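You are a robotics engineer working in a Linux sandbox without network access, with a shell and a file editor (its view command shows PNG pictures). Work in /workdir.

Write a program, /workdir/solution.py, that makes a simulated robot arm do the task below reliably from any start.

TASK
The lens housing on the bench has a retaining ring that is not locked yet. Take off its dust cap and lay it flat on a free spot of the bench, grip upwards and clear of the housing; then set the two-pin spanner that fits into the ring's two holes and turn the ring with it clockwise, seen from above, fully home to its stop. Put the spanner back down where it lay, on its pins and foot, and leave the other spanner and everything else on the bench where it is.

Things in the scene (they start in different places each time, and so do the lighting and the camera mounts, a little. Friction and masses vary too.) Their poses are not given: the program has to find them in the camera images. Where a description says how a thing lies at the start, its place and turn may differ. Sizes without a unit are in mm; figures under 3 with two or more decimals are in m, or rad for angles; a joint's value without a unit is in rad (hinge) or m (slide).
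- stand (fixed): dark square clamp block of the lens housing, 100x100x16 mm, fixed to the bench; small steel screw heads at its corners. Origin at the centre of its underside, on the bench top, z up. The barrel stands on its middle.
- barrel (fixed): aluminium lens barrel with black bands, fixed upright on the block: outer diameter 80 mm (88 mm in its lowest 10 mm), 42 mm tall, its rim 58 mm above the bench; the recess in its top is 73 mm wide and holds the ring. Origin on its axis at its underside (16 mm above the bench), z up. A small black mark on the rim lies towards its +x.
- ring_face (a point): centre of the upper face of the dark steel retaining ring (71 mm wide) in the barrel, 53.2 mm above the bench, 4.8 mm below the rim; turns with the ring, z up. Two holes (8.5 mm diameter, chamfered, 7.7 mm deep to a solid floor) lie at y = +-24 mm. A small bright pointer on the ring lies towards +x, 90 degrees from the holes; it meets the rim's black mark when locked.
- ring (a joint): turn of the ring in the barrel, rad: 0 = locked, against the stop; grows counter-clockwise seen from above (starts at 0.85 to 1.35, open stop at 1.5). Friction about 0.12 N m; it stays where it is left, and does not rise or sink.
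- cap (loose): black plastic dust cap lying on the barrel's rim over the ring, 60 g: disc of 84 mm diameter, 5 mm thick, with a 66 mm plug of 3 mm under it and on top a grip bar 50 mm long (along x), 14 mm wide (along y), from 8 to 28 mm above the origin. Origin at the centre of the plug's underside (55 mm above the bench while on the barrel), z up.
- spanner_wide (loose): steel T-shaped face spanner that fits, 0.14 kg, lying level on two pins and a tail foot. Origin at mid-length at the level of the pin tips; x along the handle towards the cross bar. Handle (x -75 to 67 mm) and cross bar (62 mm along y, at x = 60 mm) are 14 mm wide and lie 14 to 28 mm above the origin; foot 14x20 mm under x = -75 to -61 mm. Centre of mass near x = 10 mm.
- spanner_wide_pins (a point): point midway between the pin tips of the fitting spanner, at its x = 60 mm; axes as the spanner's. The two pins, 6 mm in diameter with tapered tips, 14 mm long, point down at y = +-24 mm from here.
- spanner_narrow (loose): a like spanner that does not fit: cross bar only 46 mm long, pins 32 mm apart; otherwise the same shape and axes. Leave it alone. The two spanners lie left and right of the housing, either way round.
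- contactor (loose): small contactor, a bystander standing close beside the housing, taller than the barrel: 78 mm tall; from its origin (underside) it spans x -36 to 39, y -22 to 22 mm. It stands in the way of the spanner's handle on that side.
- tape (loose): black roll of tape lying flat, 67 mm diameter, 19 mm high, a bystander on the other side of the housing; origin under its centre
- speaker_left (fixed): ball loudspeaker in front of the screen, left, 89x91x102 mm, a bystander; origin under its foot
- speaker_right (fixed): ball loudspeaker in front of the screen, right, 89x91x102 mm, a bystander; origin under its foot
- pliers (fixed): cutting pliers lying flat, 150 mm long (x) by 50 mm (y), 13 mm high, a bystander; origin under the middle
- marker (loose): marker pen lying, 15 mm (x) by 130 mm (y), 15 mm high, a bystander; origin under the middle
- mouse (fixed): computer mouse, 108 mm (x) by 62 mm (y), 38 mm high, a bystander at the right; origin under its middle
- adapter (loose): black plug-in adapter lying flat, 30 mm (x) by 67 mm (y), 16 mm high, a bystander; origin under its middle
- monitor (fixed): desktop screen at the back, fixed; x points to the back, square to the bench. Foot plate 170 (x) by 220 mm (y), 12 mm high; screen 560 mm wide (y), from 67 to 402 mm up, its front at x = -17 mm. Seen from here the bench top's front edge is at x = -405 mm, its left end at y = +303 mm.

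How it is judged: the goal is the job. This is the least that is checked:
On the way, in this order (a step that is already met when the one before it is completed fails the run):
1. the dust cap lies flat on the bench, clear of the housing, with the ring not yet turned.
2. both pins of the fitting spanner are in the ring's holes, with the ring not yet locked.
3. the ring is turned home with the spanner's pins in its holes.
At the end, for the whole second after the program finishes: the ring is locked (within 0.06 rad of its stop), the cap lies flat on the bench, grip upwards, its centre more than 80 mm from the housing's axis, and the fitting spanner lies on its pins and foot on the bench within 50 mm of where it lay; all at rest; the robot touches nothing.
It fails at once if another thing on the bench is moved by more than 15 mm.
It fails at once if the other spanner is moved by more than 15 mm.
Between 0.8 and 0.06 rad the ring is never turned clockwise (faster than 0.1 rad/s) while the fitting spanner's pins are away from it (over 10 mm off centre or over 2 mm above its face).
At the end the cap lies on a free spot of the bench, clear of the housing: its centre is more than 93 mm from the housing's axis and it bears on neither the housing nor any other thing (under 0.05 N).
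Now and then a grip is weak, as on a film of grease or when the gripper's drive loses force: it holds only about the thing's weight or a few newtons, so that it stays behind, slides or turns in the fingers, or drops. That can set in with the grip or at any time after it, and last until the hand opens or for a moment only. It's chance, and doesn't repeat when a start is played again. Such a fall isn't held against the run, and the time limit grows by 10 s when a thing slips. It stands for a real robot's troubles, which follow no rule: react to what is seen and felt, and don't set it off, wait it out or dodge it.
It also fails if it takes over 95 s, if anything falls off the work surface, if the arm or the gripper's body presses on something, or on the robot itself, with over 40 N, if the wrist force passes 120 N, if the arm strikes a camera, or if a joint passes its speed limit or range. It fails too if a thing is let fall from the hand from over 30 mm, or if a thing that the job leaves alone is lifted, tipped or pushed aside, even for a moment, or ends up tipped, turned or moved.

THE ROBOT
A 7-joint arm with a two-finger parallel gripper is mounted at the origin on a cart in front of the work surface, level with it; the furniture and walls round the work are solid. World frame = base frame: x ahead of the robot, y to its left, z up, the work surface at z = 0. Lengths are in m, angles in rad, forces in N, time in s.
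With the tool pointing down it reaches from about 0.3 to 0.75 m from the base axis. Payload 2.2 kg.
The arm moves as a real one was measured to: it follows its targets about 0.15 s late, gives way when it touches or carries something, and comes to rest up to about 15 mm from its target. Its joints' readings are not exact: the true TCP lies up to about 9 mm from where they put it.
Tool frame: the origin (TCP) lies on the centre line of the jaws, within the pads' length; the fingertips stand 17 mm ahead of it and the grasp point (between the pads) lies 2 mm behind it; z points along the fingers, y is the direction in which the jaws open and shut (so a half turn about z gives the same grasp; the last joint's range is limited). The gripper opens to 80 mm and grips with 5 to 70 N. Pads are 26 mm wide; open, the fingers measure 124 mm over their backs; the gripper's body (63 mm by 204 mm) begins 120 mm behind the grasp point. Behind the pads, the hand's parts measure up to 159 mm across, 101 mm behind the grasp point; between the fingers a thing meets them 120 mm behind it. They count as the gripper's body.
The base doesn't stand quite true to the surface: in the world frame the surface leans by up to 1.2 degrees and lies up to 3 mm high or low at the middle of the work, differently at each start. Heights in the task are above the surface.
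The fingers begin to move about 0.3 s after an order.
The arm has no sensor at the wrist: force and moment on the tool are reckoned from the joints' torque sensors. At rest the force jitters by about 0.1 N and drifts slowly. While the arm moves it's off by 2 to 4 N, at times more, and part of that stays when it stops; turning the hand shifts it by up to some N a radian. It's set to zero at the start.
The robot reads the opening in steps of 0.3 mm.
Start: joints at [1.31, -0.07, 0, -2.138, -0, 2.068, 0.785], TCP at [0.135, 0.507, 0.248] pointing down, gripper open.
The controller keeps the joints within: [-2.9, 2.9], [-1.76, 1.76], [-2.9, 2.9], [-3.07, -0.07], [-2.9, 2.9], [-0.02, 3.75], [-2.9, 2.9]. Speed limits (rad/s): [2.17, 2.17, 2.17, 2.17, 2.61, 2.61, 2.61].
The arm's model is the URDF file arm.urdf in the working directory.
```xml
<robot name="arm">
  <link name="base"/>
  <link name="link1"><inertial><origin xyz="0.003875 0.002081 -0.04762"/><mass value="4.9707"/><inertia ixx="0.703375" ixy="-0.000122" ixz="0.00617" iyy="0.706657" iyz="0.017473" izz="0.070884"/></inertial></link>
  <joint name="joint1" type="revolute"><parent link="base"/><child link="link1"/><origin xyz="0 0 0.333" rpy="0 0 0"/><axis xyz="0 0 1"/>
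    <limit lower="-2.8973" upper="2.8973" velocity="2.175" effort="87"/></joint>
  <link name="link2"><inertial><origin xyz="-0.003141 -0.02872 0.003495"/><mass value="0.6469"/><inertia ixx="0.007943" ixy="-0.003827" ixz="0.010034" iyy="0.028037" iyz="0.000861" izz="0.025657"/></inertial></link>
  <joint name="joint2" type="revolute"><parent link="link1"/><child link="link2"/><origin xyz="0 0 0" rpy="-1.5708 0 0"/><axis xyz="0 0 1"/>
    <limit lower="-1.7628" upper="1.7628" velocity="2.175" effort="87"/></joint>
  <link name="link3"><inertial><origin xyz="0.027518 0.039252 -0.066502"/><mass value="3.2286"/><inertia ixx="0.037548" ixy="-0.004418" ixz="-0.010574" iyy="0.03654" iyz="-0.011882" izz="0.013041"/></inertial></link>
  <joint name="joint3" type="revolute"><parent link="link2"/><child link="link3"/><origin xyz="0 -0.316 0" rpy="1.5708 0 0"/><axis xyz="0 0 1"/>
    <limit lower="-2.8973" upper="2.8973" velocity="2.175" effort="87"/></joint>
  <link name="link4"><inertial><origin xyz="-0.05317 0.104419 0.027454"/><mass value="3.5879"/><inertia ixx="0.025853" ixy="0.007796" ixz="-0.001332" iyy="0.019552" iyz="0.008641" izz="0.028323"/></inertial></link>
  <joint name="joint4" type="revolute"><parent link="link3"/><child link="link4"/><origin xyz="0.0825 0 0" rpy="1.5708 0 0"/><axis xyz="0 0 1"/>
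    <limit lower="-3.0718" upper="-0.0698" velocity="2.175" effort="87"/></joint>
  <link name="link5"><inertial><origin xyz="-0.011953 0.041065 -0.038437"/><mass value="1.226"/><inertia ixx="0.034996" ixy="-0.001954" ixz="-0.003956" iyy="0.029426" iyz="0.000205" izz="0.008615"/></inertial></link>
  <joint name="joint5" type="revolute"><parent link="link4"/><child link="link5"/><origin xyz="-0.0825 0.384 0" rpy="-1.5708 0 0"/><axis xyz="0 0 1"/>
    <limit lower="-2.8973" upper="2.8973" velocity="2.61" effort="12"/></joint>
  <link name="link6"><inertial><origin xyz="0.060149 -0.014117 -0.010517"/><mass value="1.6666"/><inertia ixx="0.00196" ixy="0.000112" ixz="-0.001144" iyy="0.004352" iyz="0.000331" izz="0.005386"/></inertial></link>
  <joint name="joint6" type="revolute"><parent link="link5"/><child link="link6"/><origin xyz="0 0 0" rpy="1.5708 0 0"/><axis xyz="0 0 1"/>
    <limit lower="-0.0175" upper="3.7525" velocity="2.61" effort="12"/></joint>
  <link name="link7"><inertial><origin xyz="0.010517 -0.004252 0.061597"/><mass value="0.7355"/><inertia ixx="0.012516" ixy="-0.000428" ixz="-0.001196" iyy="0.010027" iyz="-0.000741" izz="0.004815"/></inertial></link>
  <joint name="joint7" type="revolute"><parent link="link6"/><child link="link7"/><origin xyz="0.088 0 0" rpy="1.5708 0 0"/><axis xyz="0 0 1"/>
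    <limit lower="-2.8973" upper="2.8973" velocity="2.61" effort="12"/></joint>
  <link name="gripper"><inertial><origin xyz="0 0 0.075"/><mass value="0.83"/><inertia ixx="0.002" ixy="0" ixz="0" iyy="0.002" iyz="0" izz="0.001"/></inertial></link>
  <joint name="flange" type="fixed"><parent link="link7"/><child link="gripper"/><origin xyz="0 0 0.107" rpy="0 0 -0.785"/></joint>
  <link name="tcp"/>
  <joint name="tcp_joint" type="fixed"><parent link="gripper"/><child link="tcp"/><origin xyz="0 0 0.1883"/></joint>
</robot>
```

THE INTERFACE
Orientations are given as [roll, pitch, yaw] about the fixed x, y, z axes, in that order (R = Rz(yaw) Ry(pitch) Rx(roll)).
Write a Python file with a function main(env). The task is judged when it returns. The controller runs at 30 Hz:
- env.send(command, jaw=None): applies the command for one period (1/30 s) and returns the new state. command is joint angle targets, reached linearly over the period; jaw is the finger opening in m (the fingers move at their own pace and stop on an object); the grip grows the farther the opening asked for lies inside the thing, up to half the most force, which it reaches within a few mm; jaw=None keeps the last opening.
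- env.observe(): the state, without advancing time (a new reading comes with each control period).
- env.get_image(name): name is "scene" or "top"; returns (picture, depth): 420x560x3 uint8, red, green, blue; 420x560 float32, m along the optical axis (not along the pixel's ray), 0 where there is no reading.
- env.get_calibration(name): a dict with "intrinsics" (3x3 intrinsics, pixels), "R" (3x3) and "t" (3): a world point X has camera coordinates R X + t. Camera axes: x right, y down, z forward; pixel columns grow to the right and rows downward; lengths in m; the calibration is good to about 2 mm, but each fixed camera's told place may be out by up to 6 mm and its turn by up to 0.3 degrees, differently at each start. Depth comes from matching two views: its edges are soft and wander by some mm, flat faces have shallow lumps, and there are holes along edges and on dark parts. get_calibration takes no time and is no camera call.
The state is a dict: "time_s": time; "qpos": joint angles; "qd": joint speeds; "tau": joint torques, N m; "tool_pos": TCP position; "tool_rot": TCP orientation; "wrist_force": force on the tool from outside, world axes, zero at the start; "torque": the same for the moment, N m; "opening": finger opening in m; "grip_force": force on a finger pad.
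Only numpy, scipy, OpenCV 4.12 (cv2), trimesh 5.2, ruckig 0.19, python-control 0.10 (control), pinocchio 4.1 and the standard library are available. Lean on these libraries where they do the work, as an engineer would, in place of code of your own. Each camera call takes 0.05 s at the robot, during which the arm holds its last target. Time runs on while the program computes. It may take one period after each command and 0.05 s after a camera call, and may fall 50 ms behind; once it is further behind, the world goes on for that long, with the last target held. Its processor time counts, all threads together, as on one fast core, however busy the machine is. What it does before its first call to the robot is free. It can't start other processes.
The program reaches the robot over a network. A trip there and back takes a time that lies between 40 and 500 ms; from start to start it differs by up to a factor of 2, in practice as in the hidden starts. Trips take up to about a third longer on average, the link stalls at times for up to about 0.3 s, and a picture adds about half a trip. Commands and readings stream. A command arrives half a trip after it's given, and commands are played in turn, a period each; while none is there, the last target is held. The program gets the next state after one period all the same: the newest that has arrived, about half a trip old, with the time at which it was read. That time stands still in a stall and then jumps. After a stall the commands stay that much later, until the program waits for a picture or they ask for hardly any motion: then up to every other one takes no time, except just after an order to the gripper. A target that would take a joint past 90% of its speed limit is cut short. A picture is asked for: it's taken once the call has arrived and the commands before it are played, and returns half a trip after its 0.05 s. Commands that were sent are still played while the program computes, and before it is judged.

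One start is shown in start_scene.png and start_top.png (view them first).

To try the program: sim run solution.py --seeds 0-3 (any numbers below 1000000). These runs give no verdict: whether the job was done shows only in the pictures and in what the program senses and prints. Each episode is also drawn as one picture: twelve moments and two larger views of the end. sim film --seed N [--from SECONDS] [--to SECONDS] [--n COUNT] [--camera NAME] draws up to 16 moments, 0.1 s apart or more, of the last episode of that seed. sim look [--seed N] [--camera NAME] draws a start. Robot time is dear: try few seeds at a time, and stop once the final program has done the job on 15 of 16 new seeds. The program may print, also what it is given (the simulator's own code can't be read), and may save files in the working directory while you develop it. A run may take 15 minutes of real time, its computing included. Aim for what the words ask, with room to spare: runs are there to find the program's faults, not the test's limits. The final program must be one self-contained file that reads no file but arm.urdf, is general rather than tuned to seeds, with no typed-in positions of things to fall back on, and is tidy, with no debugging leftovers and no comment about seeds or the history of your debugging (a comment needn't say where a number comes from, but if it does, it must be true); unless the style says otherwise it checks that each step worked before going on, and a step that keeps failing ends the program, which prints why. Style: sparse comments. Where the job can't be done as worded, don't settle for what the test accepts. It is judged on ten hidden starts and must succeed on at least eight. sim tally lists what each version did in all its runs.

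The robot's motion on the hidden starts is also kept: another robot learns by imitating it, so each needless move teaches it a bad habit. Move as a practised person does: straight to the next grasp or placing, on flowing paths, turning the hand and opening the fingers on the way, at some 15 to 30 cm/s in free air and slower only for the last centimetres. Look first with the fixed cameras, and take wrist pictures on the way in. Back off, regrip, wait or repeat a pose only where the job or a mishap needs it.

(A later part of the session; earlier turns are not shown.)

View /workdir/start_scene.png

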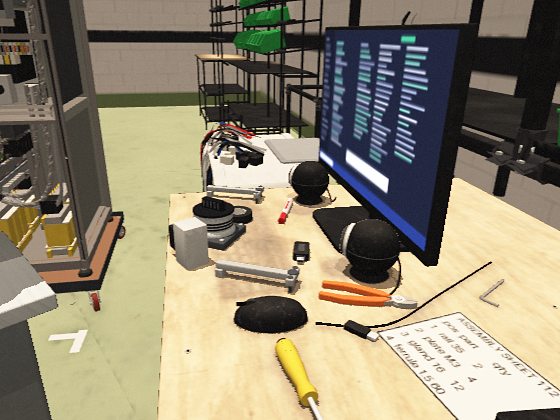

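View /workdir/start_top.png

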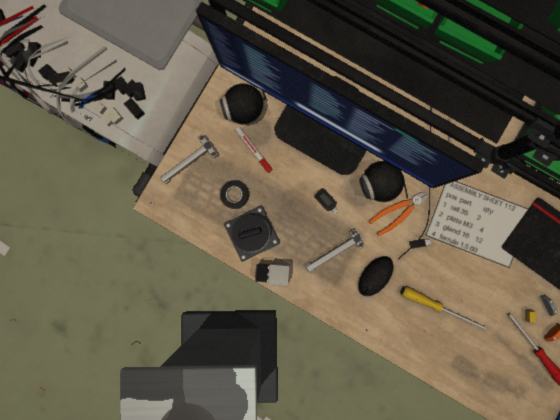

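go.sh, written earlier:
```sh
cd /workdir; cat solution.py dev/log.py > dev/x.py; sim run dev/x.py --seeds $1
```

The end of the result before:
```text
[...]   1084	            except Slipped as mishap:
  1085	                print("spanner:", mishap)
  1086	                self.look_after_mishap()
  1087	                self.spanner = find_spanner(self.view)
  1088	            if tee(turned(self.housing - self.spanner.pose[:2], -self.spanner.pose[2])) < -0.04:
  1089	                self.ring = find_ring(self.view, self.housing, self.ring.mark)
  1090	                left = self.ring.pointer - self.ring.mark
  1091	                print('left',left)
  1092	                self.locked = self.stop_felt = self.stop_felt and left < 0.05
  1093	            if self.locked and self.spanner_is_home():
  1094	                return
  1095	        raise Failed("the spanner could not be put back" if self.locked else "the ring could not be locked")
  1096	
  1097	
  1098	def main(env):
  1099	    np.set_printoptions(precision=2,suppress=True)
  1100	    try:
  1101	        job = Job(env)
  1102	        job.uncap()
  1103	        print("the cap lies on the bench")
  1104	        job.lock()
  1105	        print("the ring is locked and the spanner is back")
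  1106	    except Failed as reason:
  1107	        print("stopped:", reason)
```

```bash
cd /workdir && sed -n 782,848p solution.py; cat dev/go.sh; cat dev/log.py; sim tally | tail -40
```

```text
    def grip_reach(self):
        """How far from the pins to take the handle: near its centre of mass, yet clear of the rim and of neighbours."""
        least = 0.056 + min(self.doubt(along(self.spanner.pose[2])), 0.006)
        near = self.neighbours(self.spanner.pose)
        return min(least + np.array([0, 0.008, 0.016, 0.024]),
                   key=lambda r: (box(near, -r - 0.016, -r + 0.016, 0.023) > 0).sum() + 300 * r)

    def grasps(self, backs):
        """Ways to hold the spanner, the hand leaning back towards its tail by one of the given angles."""
        spanner = self.spanner
        reach = 0.066 if spanner.z or spanner.rise else self.grip_reach()
        for flip, back in product((0, np.pi), backs):
            ahead = np.cos(flip)
            fingertips = np.array([reach * ahead, 0, -0.014 + 0.013 * min(back, 0)])
            tip = FINGERTIP * UP + attitude(-back * ahead * LEAN).T @ fingertips
            pick = np.r_[spanner.pose[:2], spanner.z, wrap(spanner.pose[2] + flip - 0.5) + 0.5,
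                         -(back + spanner.rise) * ahead]
            qs = [self.arm.joints(p, tip) for p in (pick, pick + 0.1 * Z)]
            if all(q is not None for q in qs):
                crowding = 400 * max(0.025 - min(map(self.gap, qs)), 0)
                yield abs(pick[3] - self.arm.goal[3]) + 3 * abs(back) + crowding, Plan(tip, flip, pick, None)

    def plan_return(self):
        plans = [(cost, plan) for cost, plan in self.grasps((0.0, 0.15, -0.6 * self.spanner.rise))
                 if self.arm.joints(self.home_pose(plan), plan.tip) is not None]
        return min(plans, key=lambda p: p[0], default=(0, None))[1]

    def home_pose(self, plan):
        lean = plan.pick[4] + self.spanner.rise * np.cos(plan.flip)
        return np.r_[self.home[:2], 0, wrap(self.home[2] + plan.flip - 0.5) + 0.5, lean]

    def plan_turn(self, pointer, angle):
        """Chooses the handle's side and the grasp: free to swing, in the camera's sight, with little turning."""
        sweep = np.linspace(0.05, -angle - 0.2, 10)
        outline = np.vstack([SPANNER_POINTS, FINGER_POINTS * [1, 0.8] - [0.06, 0]])
        head = grid(-0.007, 0.007, -0.03, 0.03, 0.012).reshape(-1, 2)
        tail = grid(-0.135, -0.095, 0, 0, 0.008).reshape(-1, 2)
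        grasps, plans = list(self.grasps((0.0, 0.1, 0.2, -0.12))), []
        for yaw in pointer + np.array([0, np.pi]):
            swept = np.vstack([placed(outline, np.r_[self.housing, yaw + a]) for a in sweep])
            room = self.clutter.to_high[self.clutter.cells(swept)].min()
            for cost, plan in grasps if room > 0.004 else []:
                seat = np.r_[self.housing, RING_FACE, wrap(yaw + plan.flip - 1.1) + 1.1, plan.pick[4]]
                qs = [self.arm.joints(p, plan.tip) for p in (seat + 0.012 * Z, seat + sweep[-1] * YAW)]
                if any(q is None for q in qs):
                    continue
                seen = [self.in_sight(qs[0], at_height(placed(p, np.r_[self.housing, yaw]), 0.093)).mean()
                        for p in (head, tail)]
                cost += (abs(seat[3] - plan.pick[3]) - 4 * max(seen[0], 0.6 * seen[1])
                         + 400 * (max(0.02 - room, 0) + max(0.025 - min(map(self.gap, qs)), 0)))
                plans.append((cost, plan._replace(seat=seat)))
        return min(plans, key=lambda p: p[0], default=(0, None))[1]

    def over_spanner(self):
        """Where to wait over the spanner, expecting its handle to swing on the side away from the tall neighbour."""
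        around = np.arange(0, 2 * np.pi, 0.1)
        blocked = around[np.argmin(self.clutter.to_high[self.clutter.cells(self.housing + 0.075 * along(around))])]
        plan = self.plan_turn(blocked + 0.7, 0.7) or self.plan_return()
        if plan is None:
            raise Failed("the spanner is out of reach")
        return np.r_[placed([-0.058, 0], self.lay), SPANNER_TOP + 0.03, plan.pick[3:]]

    def free_spot(self, hover):
        """A place for the cap with room all round, near the way to the spanner and in sight from there."""
        clutter = self.clutter
        reach = np.linalg.norm(clutter.xy, axis=-1)
        free = ((clutter.room > CAP_RADIUS + 0.012) & (disc(clutter.xy, 0.12, *self.housing) < 0)
cd /workdir; (cat solution.py; echo "TMAX=${TMAX:-93}"; cat dev/log.py $EXTRA) > dev/x.py; sim run dev/x.py --seeds $1

import pickle, time, traceback
class Rec:
    def __init__(s,env): s.env=env; s.log=[]; s.img=[]; s.jaw=.08; s.extra=[]
    def send(s,q,jaw=None):
        st=s.env.send(q,jaw=jaw)
        if jaw is not None: s.jaw=jaw
        s.log.append((np.array(q),s.jaw,st))
        if st["time_s"]>TMAX: raise RuntimeError("tmax")
        return st
    def observe(s): return s.env.observe()
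    def get_calibration(s,n): return s.env.get_calibration(n)
    def get_image(s,n):
        r=s.env.get_image(n); s.img.append((n,len(s.log),r[0],r[1].astype('f4'))); return r
_main=main
def main(env):
    r=Rec(env)
    try: _main(r)
    except Exception: print(traceback.format_exc())
    finally:
        name='data/run_%d.pkl'%(time.time()*1000%1e9)
        pickle.dump(dict(log=r.log,img=r.img,extra=r.extra,cal={n:env.get_calibration(n) for n in('top','scene')}),open(name,'wb')); print(name)
_step=Arm.step
def step(self,pose,yields=()):
    try: _step(self,pose,yields)
    finally: self.env.extra.append(('goal',pose.copy(),self.pose()))
Arm.step=step
versions 1-3: 12 runs
version 4, dev/x.py: 4 runs, on seeds 0,4-6; peak wrist force 17 N, highest fall 0 mm, largest shift of a thing to be left alone 6 mm
version 5, dev/x.py: 4 runs, on seeds 7-10; peak wrist force 18 N, highest fall 0 mm, largest shift of a thing to be left alone 7 mm
version 6, dev/x.py: 6 runs, on seeds 11-16; peak wrist force 20 N, highest fall 0 mm, largest shift of a thing to be left alone 250 mm
version 7, dev/x.py: 1 runs, on seeds 13; peak wrist force 14 N, highest fall 0 mm, largest shift of a thing to be left alone 248 mm
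version 8, dev/x.py: 2 runs, on seeds 11,13; peak wrist force 18 N, highest fall 0 mm, largest shift of a thing to be left alone 18 mm
version 9, dev/x.py: 3 runs, on seeds 17-19; peak wrist force 18 N, highest fall 0 mm, largest shift of a thing to be left alone 5 mm
version 10, dev/x20.py: 1 runs, on seeds 20; peak wrist force 14 N, highest fall 10 mm, largest shift of a thing to be left alone 0 mm
version 11, dev/x13.py: 1 runs, on seeds 13; peak wrist force 15 N, highest fall 0 mm, largest shift of a thing to be left alone 4 mm
version 12, dev/x21.py: 1 runs, on seeds 21; peak wrist force 11 N, highest fall 41 mm, largest shift of a thing to be left alone 2 mm
version 13, dev/x22.py: 1 runs, on seeds 22; peak wrist force 16 N, highest fall 1 mm, largest shift of a thing to be left alone 4 mm
version 14, dev/cap.py: 30 runs, on seeds 100-129; peak wrist force 0 N, highest fall 0 mm, largest shift of a thing to be left alone 0 mm
version 15, dev/x.py: 6 runs, on seeds 20,104,106,109,111,124; peak wrist force 18 N, highest fall 0 mm, largest shift of a thing to be left alone 6 mm
The program as it stands hasn't run.
```

```bash
cd /workdir && sim tally; sim tally --help 2>&1 | head -20; sim --help 2>&1 | head -30; ls -lt data/run_* | head -50; ls; cat dev/im.py
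```

```text
versions 1-3: 12 runs
version 4, dev/x.py: 4 runs, on seeds 0,4-6; peak wrist force 17 N, highest fall 0 mm, largest shift of a thing to be left alone 6 mm
version 5, dev/x.py: 4 runs, on seeds 7-10; peak wrist force 18 N, highest fall 0 mm, largest shift of a thing to be left alone 7 mm
version 6, dev/x.py: 6 runs, on seeds 11-16; peak wrist force 20 N, highest fall 0 mm, largest shift of a thing to be left alone 250 mm
version 7, dev/x.py: 1 runs, on seeds 13; peak wrist force 14 N, highest fall 0 mm, largest shift of a thing to be left alone 248 mm
version 8, dev/x.py: 2 runs, on seeds 11,13; peak wrist force 18 N, highest fall 0 mm, largest shift of a thing to be left alone 18 mm
version 9, dev/x.py: 3 runs, on seeds 17-19; peak wrist force 18 N, highest fall 0 mm, largest shift of a thing to be left alone 5 mm
version 10, dev/x20.py: 1 runs, on seeds 20; peak wrist force 14 N, highest fall 10 mm, largest shift of a thing to be left alone 0 mm
version 11, dev/x13.py: 1 runs, on seeds 13; peak wrist force 15 N, highest fall 0 mm, largest shift of a thing to be left alone 4 mm
version 12, dev/x21.py: 1 runs, on seeds 21; peak wrist force 11 N, highest fall 41 mm, largest shift of a thing to be left alone 2 mm
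version 13, dev/x22.py: 1 runs, on seeds 22; peak wrist force 16 N, highest fall 1 mm, largest shift of a thing to be left alone 4 mm
version 14, dev/cap.py: 30 runs, on seeds 100-129; peak wrist force 0 N, highest fall 0 mm, largest shift of a thing to be left alone 0 mm
version 15, dev/x.py: 6 runs, on seeds 20,104,106,109,111,124; peak wrist force 18 N, highest fall 0 mm, largest shift of a thing to be left alone 6 mm
The program as it stands hasn't run.
usage: sim tally [-h] [program]

positional arguments:
  program

options:
  -h, --help  show this help message and exit
usage: sim [-h] {run,look,film,tally} ...

positional arguments:
  {run,look,film,tally}

options:
  -h, --help            show this help message and exit
-rw-r--r-- 1 agent agent 8816360 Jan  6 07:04 data/run_219050993.pkl
-rw-r--r-- 1 agent agent 8800980 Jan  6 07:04 data/run_219049289.pkl
-rw-r--r-- 1 agent agent 8870170 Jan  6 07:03 data/run_219015549.pkl
-rw-r--r-- 1 agent agent 8827875 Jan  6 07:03 data/run_219013569.pkl
-rw-r--r-- 1 agent agent 8797150 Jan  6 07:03 data/run_219010565.pkl
-rw-r--r-- 1 agent agent 8814037 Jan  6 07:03 data/run_219009266.pkl
arm.urdf
data
dev
old
pics
solution.py
start_scene.png
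start_top.png
import sys,pickle,numpy as np,cv2
R=[]
for f in sys.argv[1:]:
    o=pickle.load(open(f,'rb')); r=[cv2.resize(i[2][120:310,130:390,::-1],None,fx=2,fy=2,interpolation=cv2.INTER_CUBIC) for i in o['img'][2:]]
    r+=[r[0]*0]*(-len(r)%4)
    R+=[np.hstack(r[k:k+4]) for k in range(0,len(r),4)]
cv2.imwrite('dev/T.png',np.vstack(R))
```

```bash
cd /workdir && cat > dev/diff.py <<'E'
import sys,pickle,numpy as np,cv2
R=[]
for f in sys.argv[1:]:
    o=pickle.load(open(f,'rb')); a=o['img'][0][2].astype(float); b=o['img'][-1][2].astype(float)
    d=np.clip(128+2*(b-a),0,255).astype('u1')
    R.append(cv2.resize(np.hstack([a.astype('u1')[60:400,60:480],b.astype('u1')[60:400,60:480],d[60:400,60:480]])[...,::-1],None,fx=1.4,fy=1.4,interpolation=cv2.INTER_CUBIC))
cv2.imwrite('dev/T.png',np.vstack(R))
E
python3 dev/diff.py $(ls data/run_* | head -3); cp dev/T.png dev/T1.png; python3 dev/diff.py $(ls data/run_* | tail -3); ls pics | head -50
```

View /workdir/dev/T1.png

View /workdir/dev/T.png

```text
film_12_0.png
film_12_1.png
film_12_2.png
film_12_3.png
film_16_0.png
film_16_4.png
film_16_5.png
film_16_6.png
film_20_10.png
film_20_7.png
film_20_8.png
film_20_9.png
film_26_11.png
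film_26_12.png
film_26_13.png
film_26_14.png
film_26_15.png
film_26_16.png
film_27_13.png
film_29_11.png
film_29_13.png
film_32_17.png
film_32_18.png
film_32_19.png
film_33_21.png
film_34_22.png
film_35_13.png
film_36_20.png
film_72_104.png
film_72_106.png
film_72_109.png
film_72_111.png
film_72_124.png
film_72_20.png
film_8_3.png
film_8_4.png
look_1.png
part_0_13.png
part_1_13.png
part_2_22.png
```

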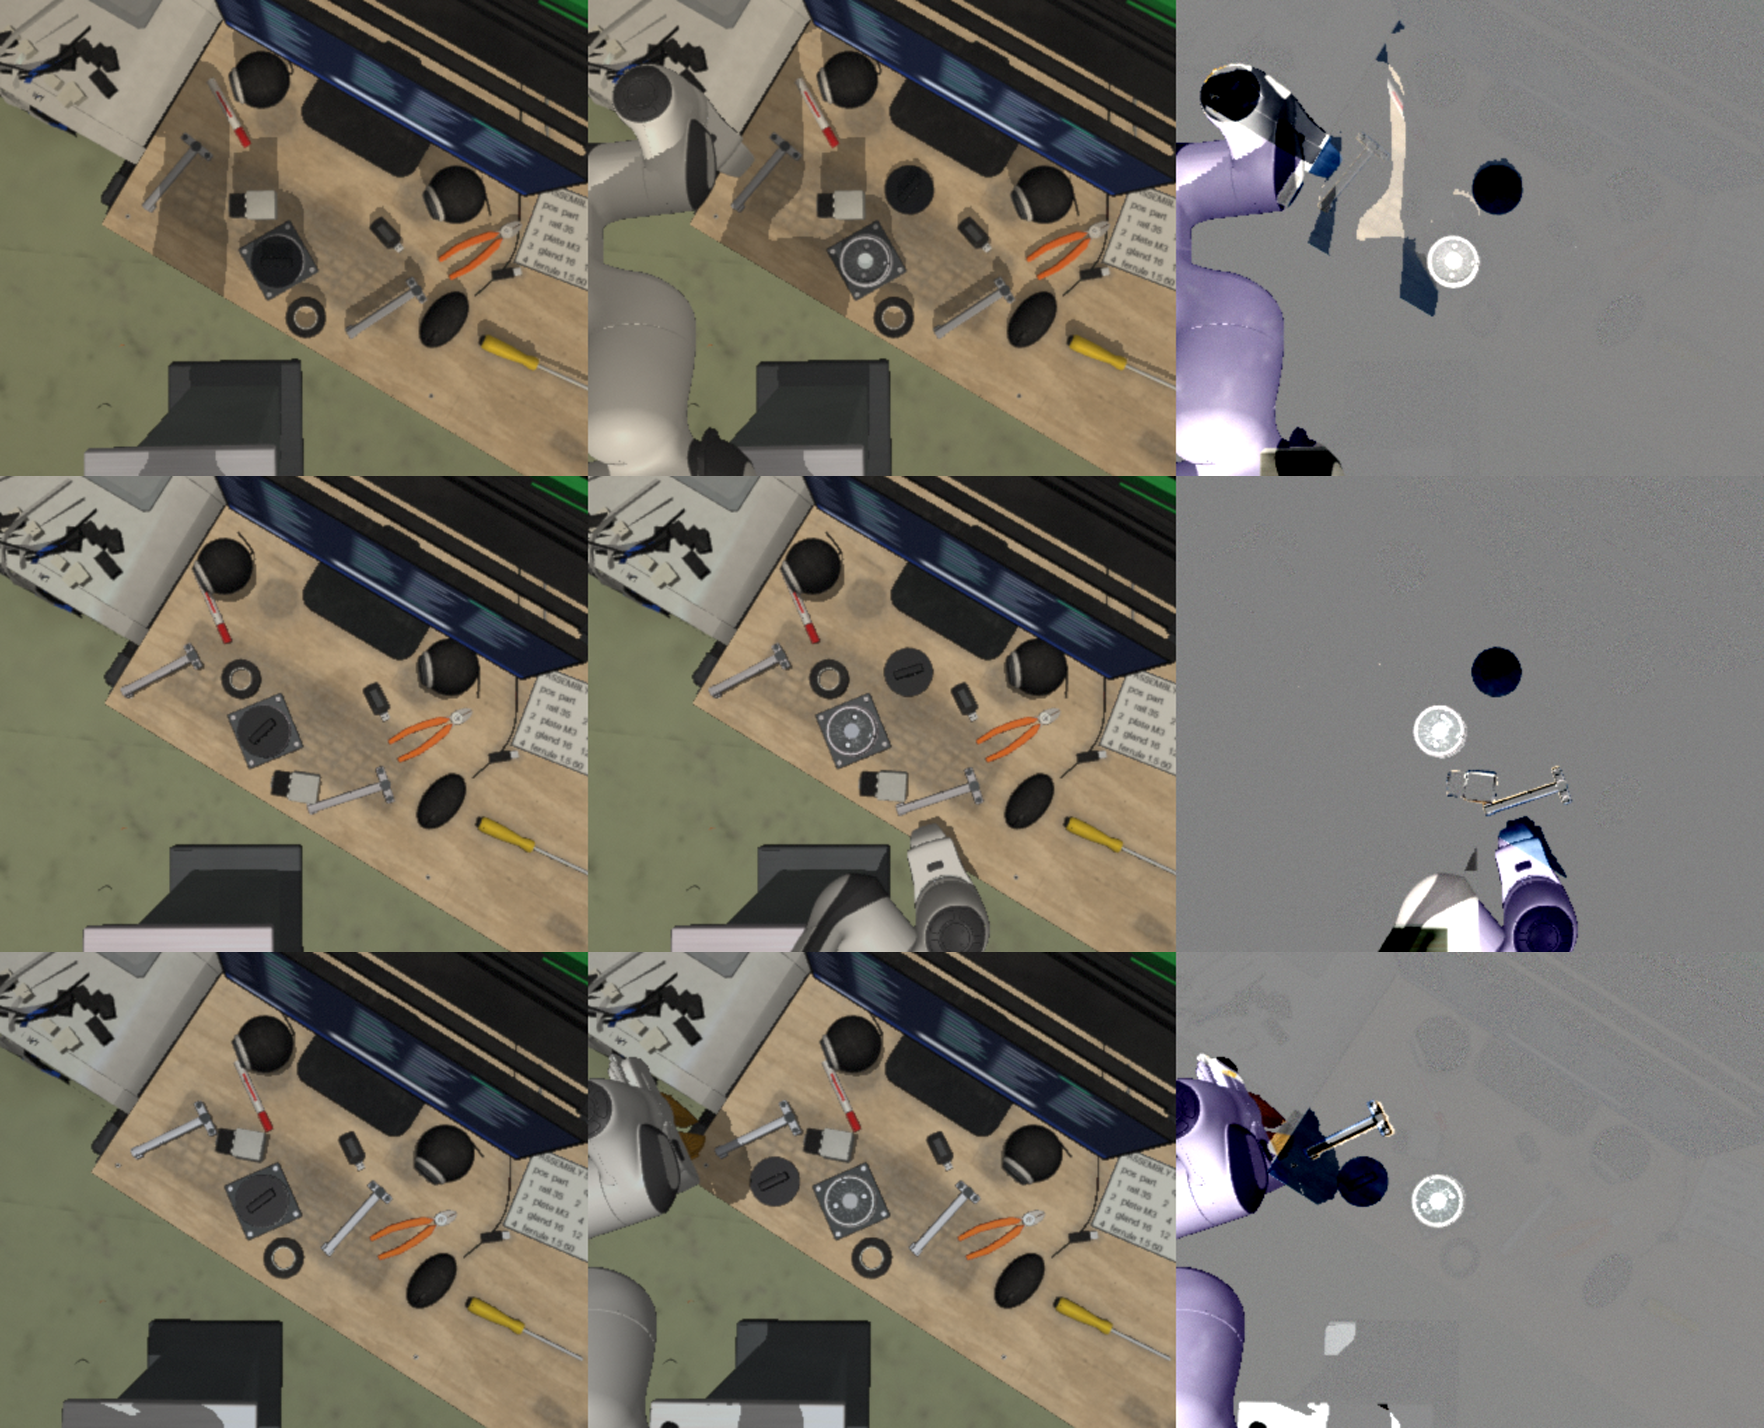

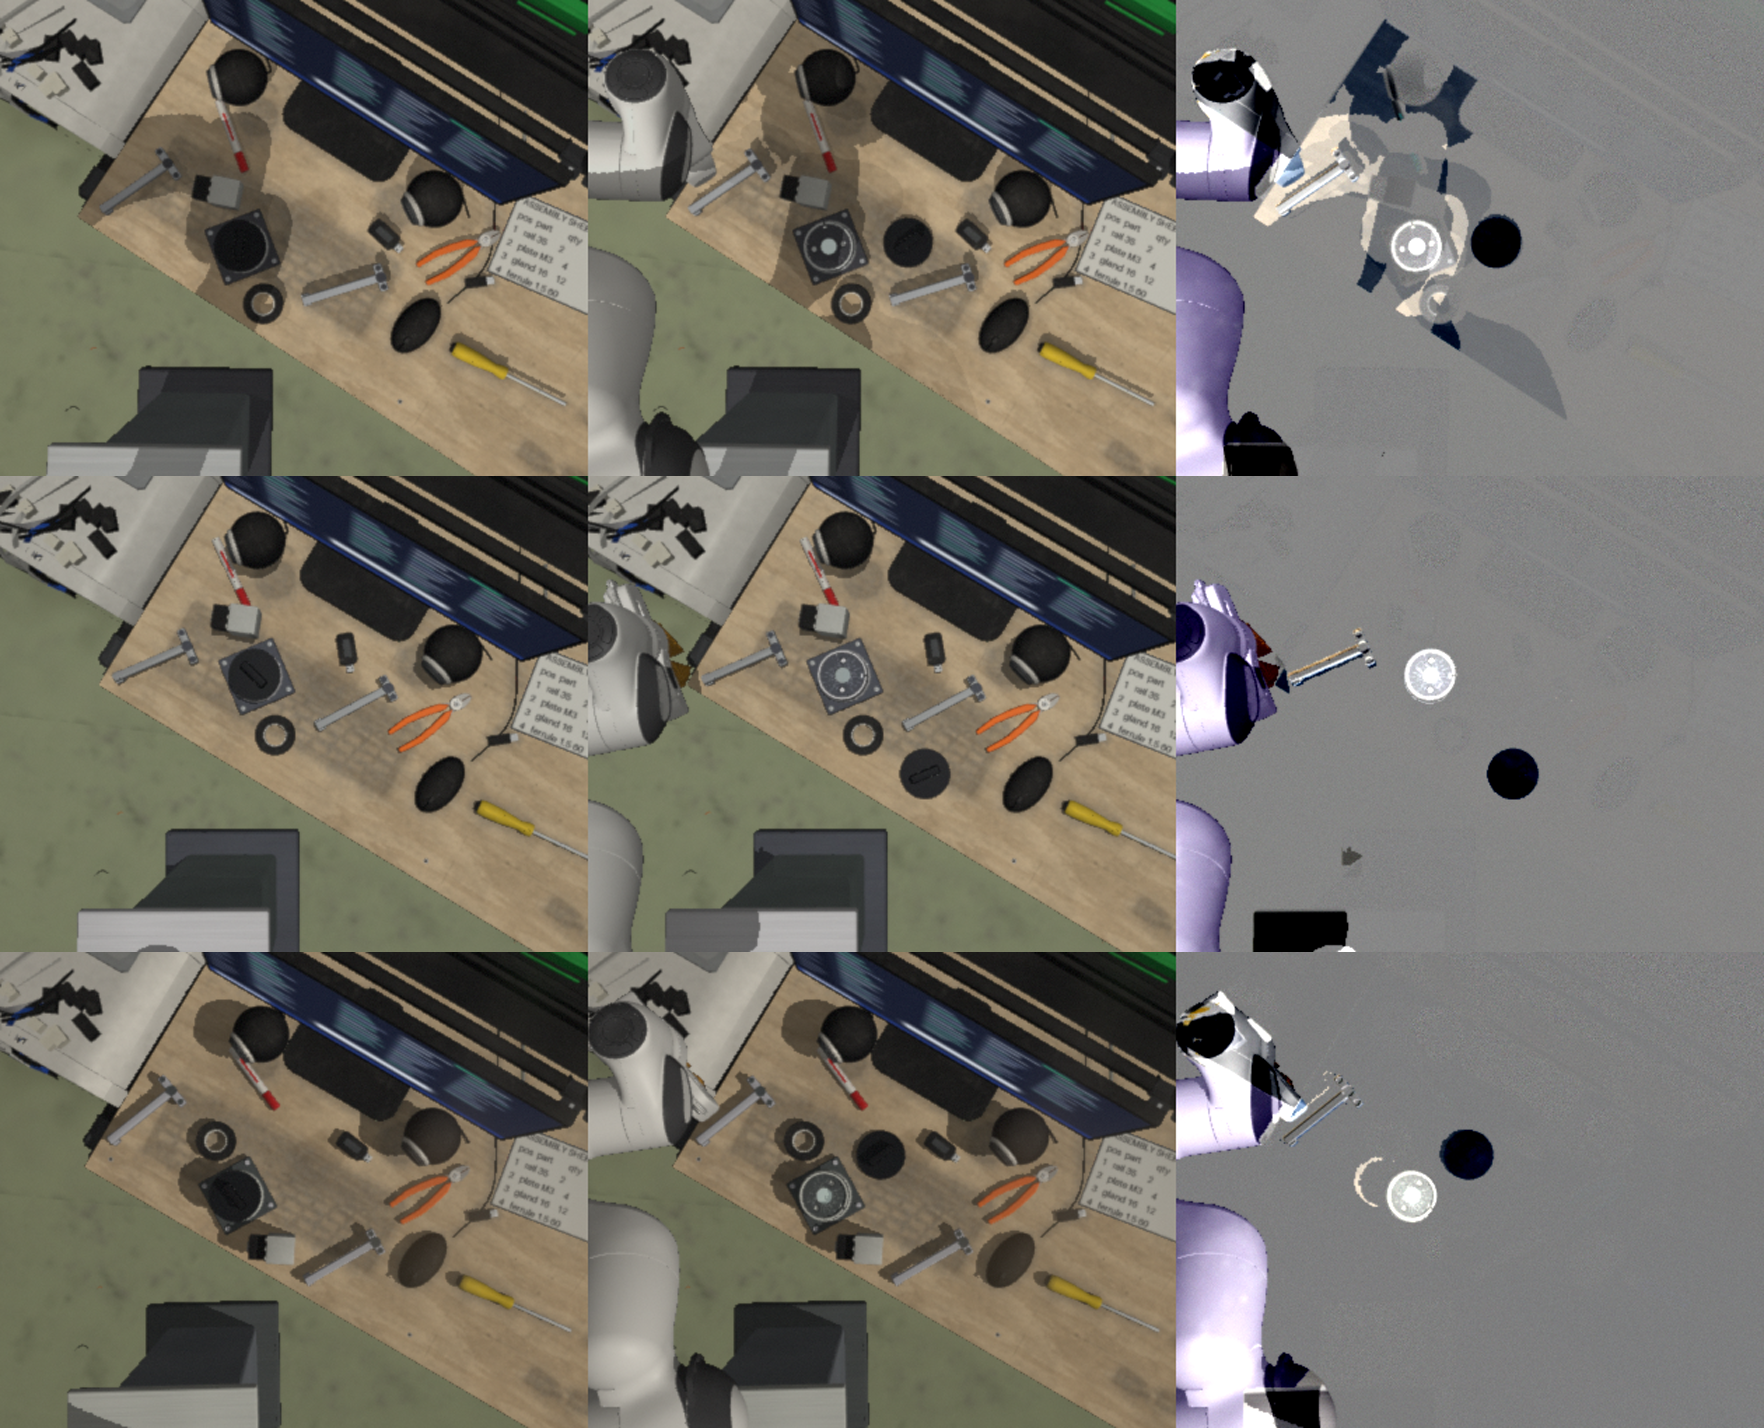

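```bash
cd /workdir && cat > dev/z.py <<'E'
import sys,pickle,numpy as np,cv2
o=pickle.load(open(sys.argv[1],'rb')); y0,y1,x0,x1=map(int,sys.argv[2:6])
a=o['img'][0][2].astype(float)[y0:y1,x0:x1]
R=[]
for i in o['img'][1:]:
    b=i[2].astype(float)[y0:y1,x0:x1]; print(i[1])
    R.append(np.vstack([b,np.clip(128+2*(b-a),0,255)]).astype('u1'))
cv2.imwrite('dev/T.png',cv2.resize(np.hstack(R)[...,::-1],None,fx=4,fy=4,interpolation=cv2.INTER_CUBIC))
E
python3 dev/z.py data/run_219010565.pkl 250 330 240 355; cat dev/pl.py
```

View /workdir/dev/T.png

View /workdir/pics/film_27_13.png

```text
0
284
418
732
import sys,numpy as np, pickle, glob, matplotlib; matplotlib.use('Agg'); import matplotlib.pyplot as P
fs=sys.argv[3:]; t0,t1=float(sys.argv[1]),float(sys.argv[2])
fig,a=P.subplots(7,len(fs),figsize=(min(22,11*len(fs)),16),squeeze=False)
for k,f in enumerate(fs):
    o=pickle.load(open(f,'rb')); L=o['log']; g=lambda n:np.array([l[2][n] for l in L]); t=g('time_s'); m=(t>t0)&(t<t1); t=t[m]
    p=g('tool_pos')[m]; r=g('tool_rot')[m]
    a[0,k].plot(t,p[:,2]*1e3);a[0,k].set_title(f+' z'); a[1,k].plot(t,(p[:,:2]-p[-1,:2])*1e3);a[2,k].plot(t,np.unwrap(r[:,2]));a[3,k].plot(t,g('wrist_force')[m]);a[4,k].plot(t,g('torque')[m]);a[5,k].plot(t,g('opening')[m]*1e3);a[5,k].plot(t,g('grip_force')[m])
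    a[6,k].plot(t[3:],np.linalg.norm(p[3:]-p[:-3],axis=1)/np.maximum(t[3:]-t[:-3],.05))
for x in a.ravel():x.grid()
P.tight_layout();P.savefig('dev/Z.png',dpi=85)
```

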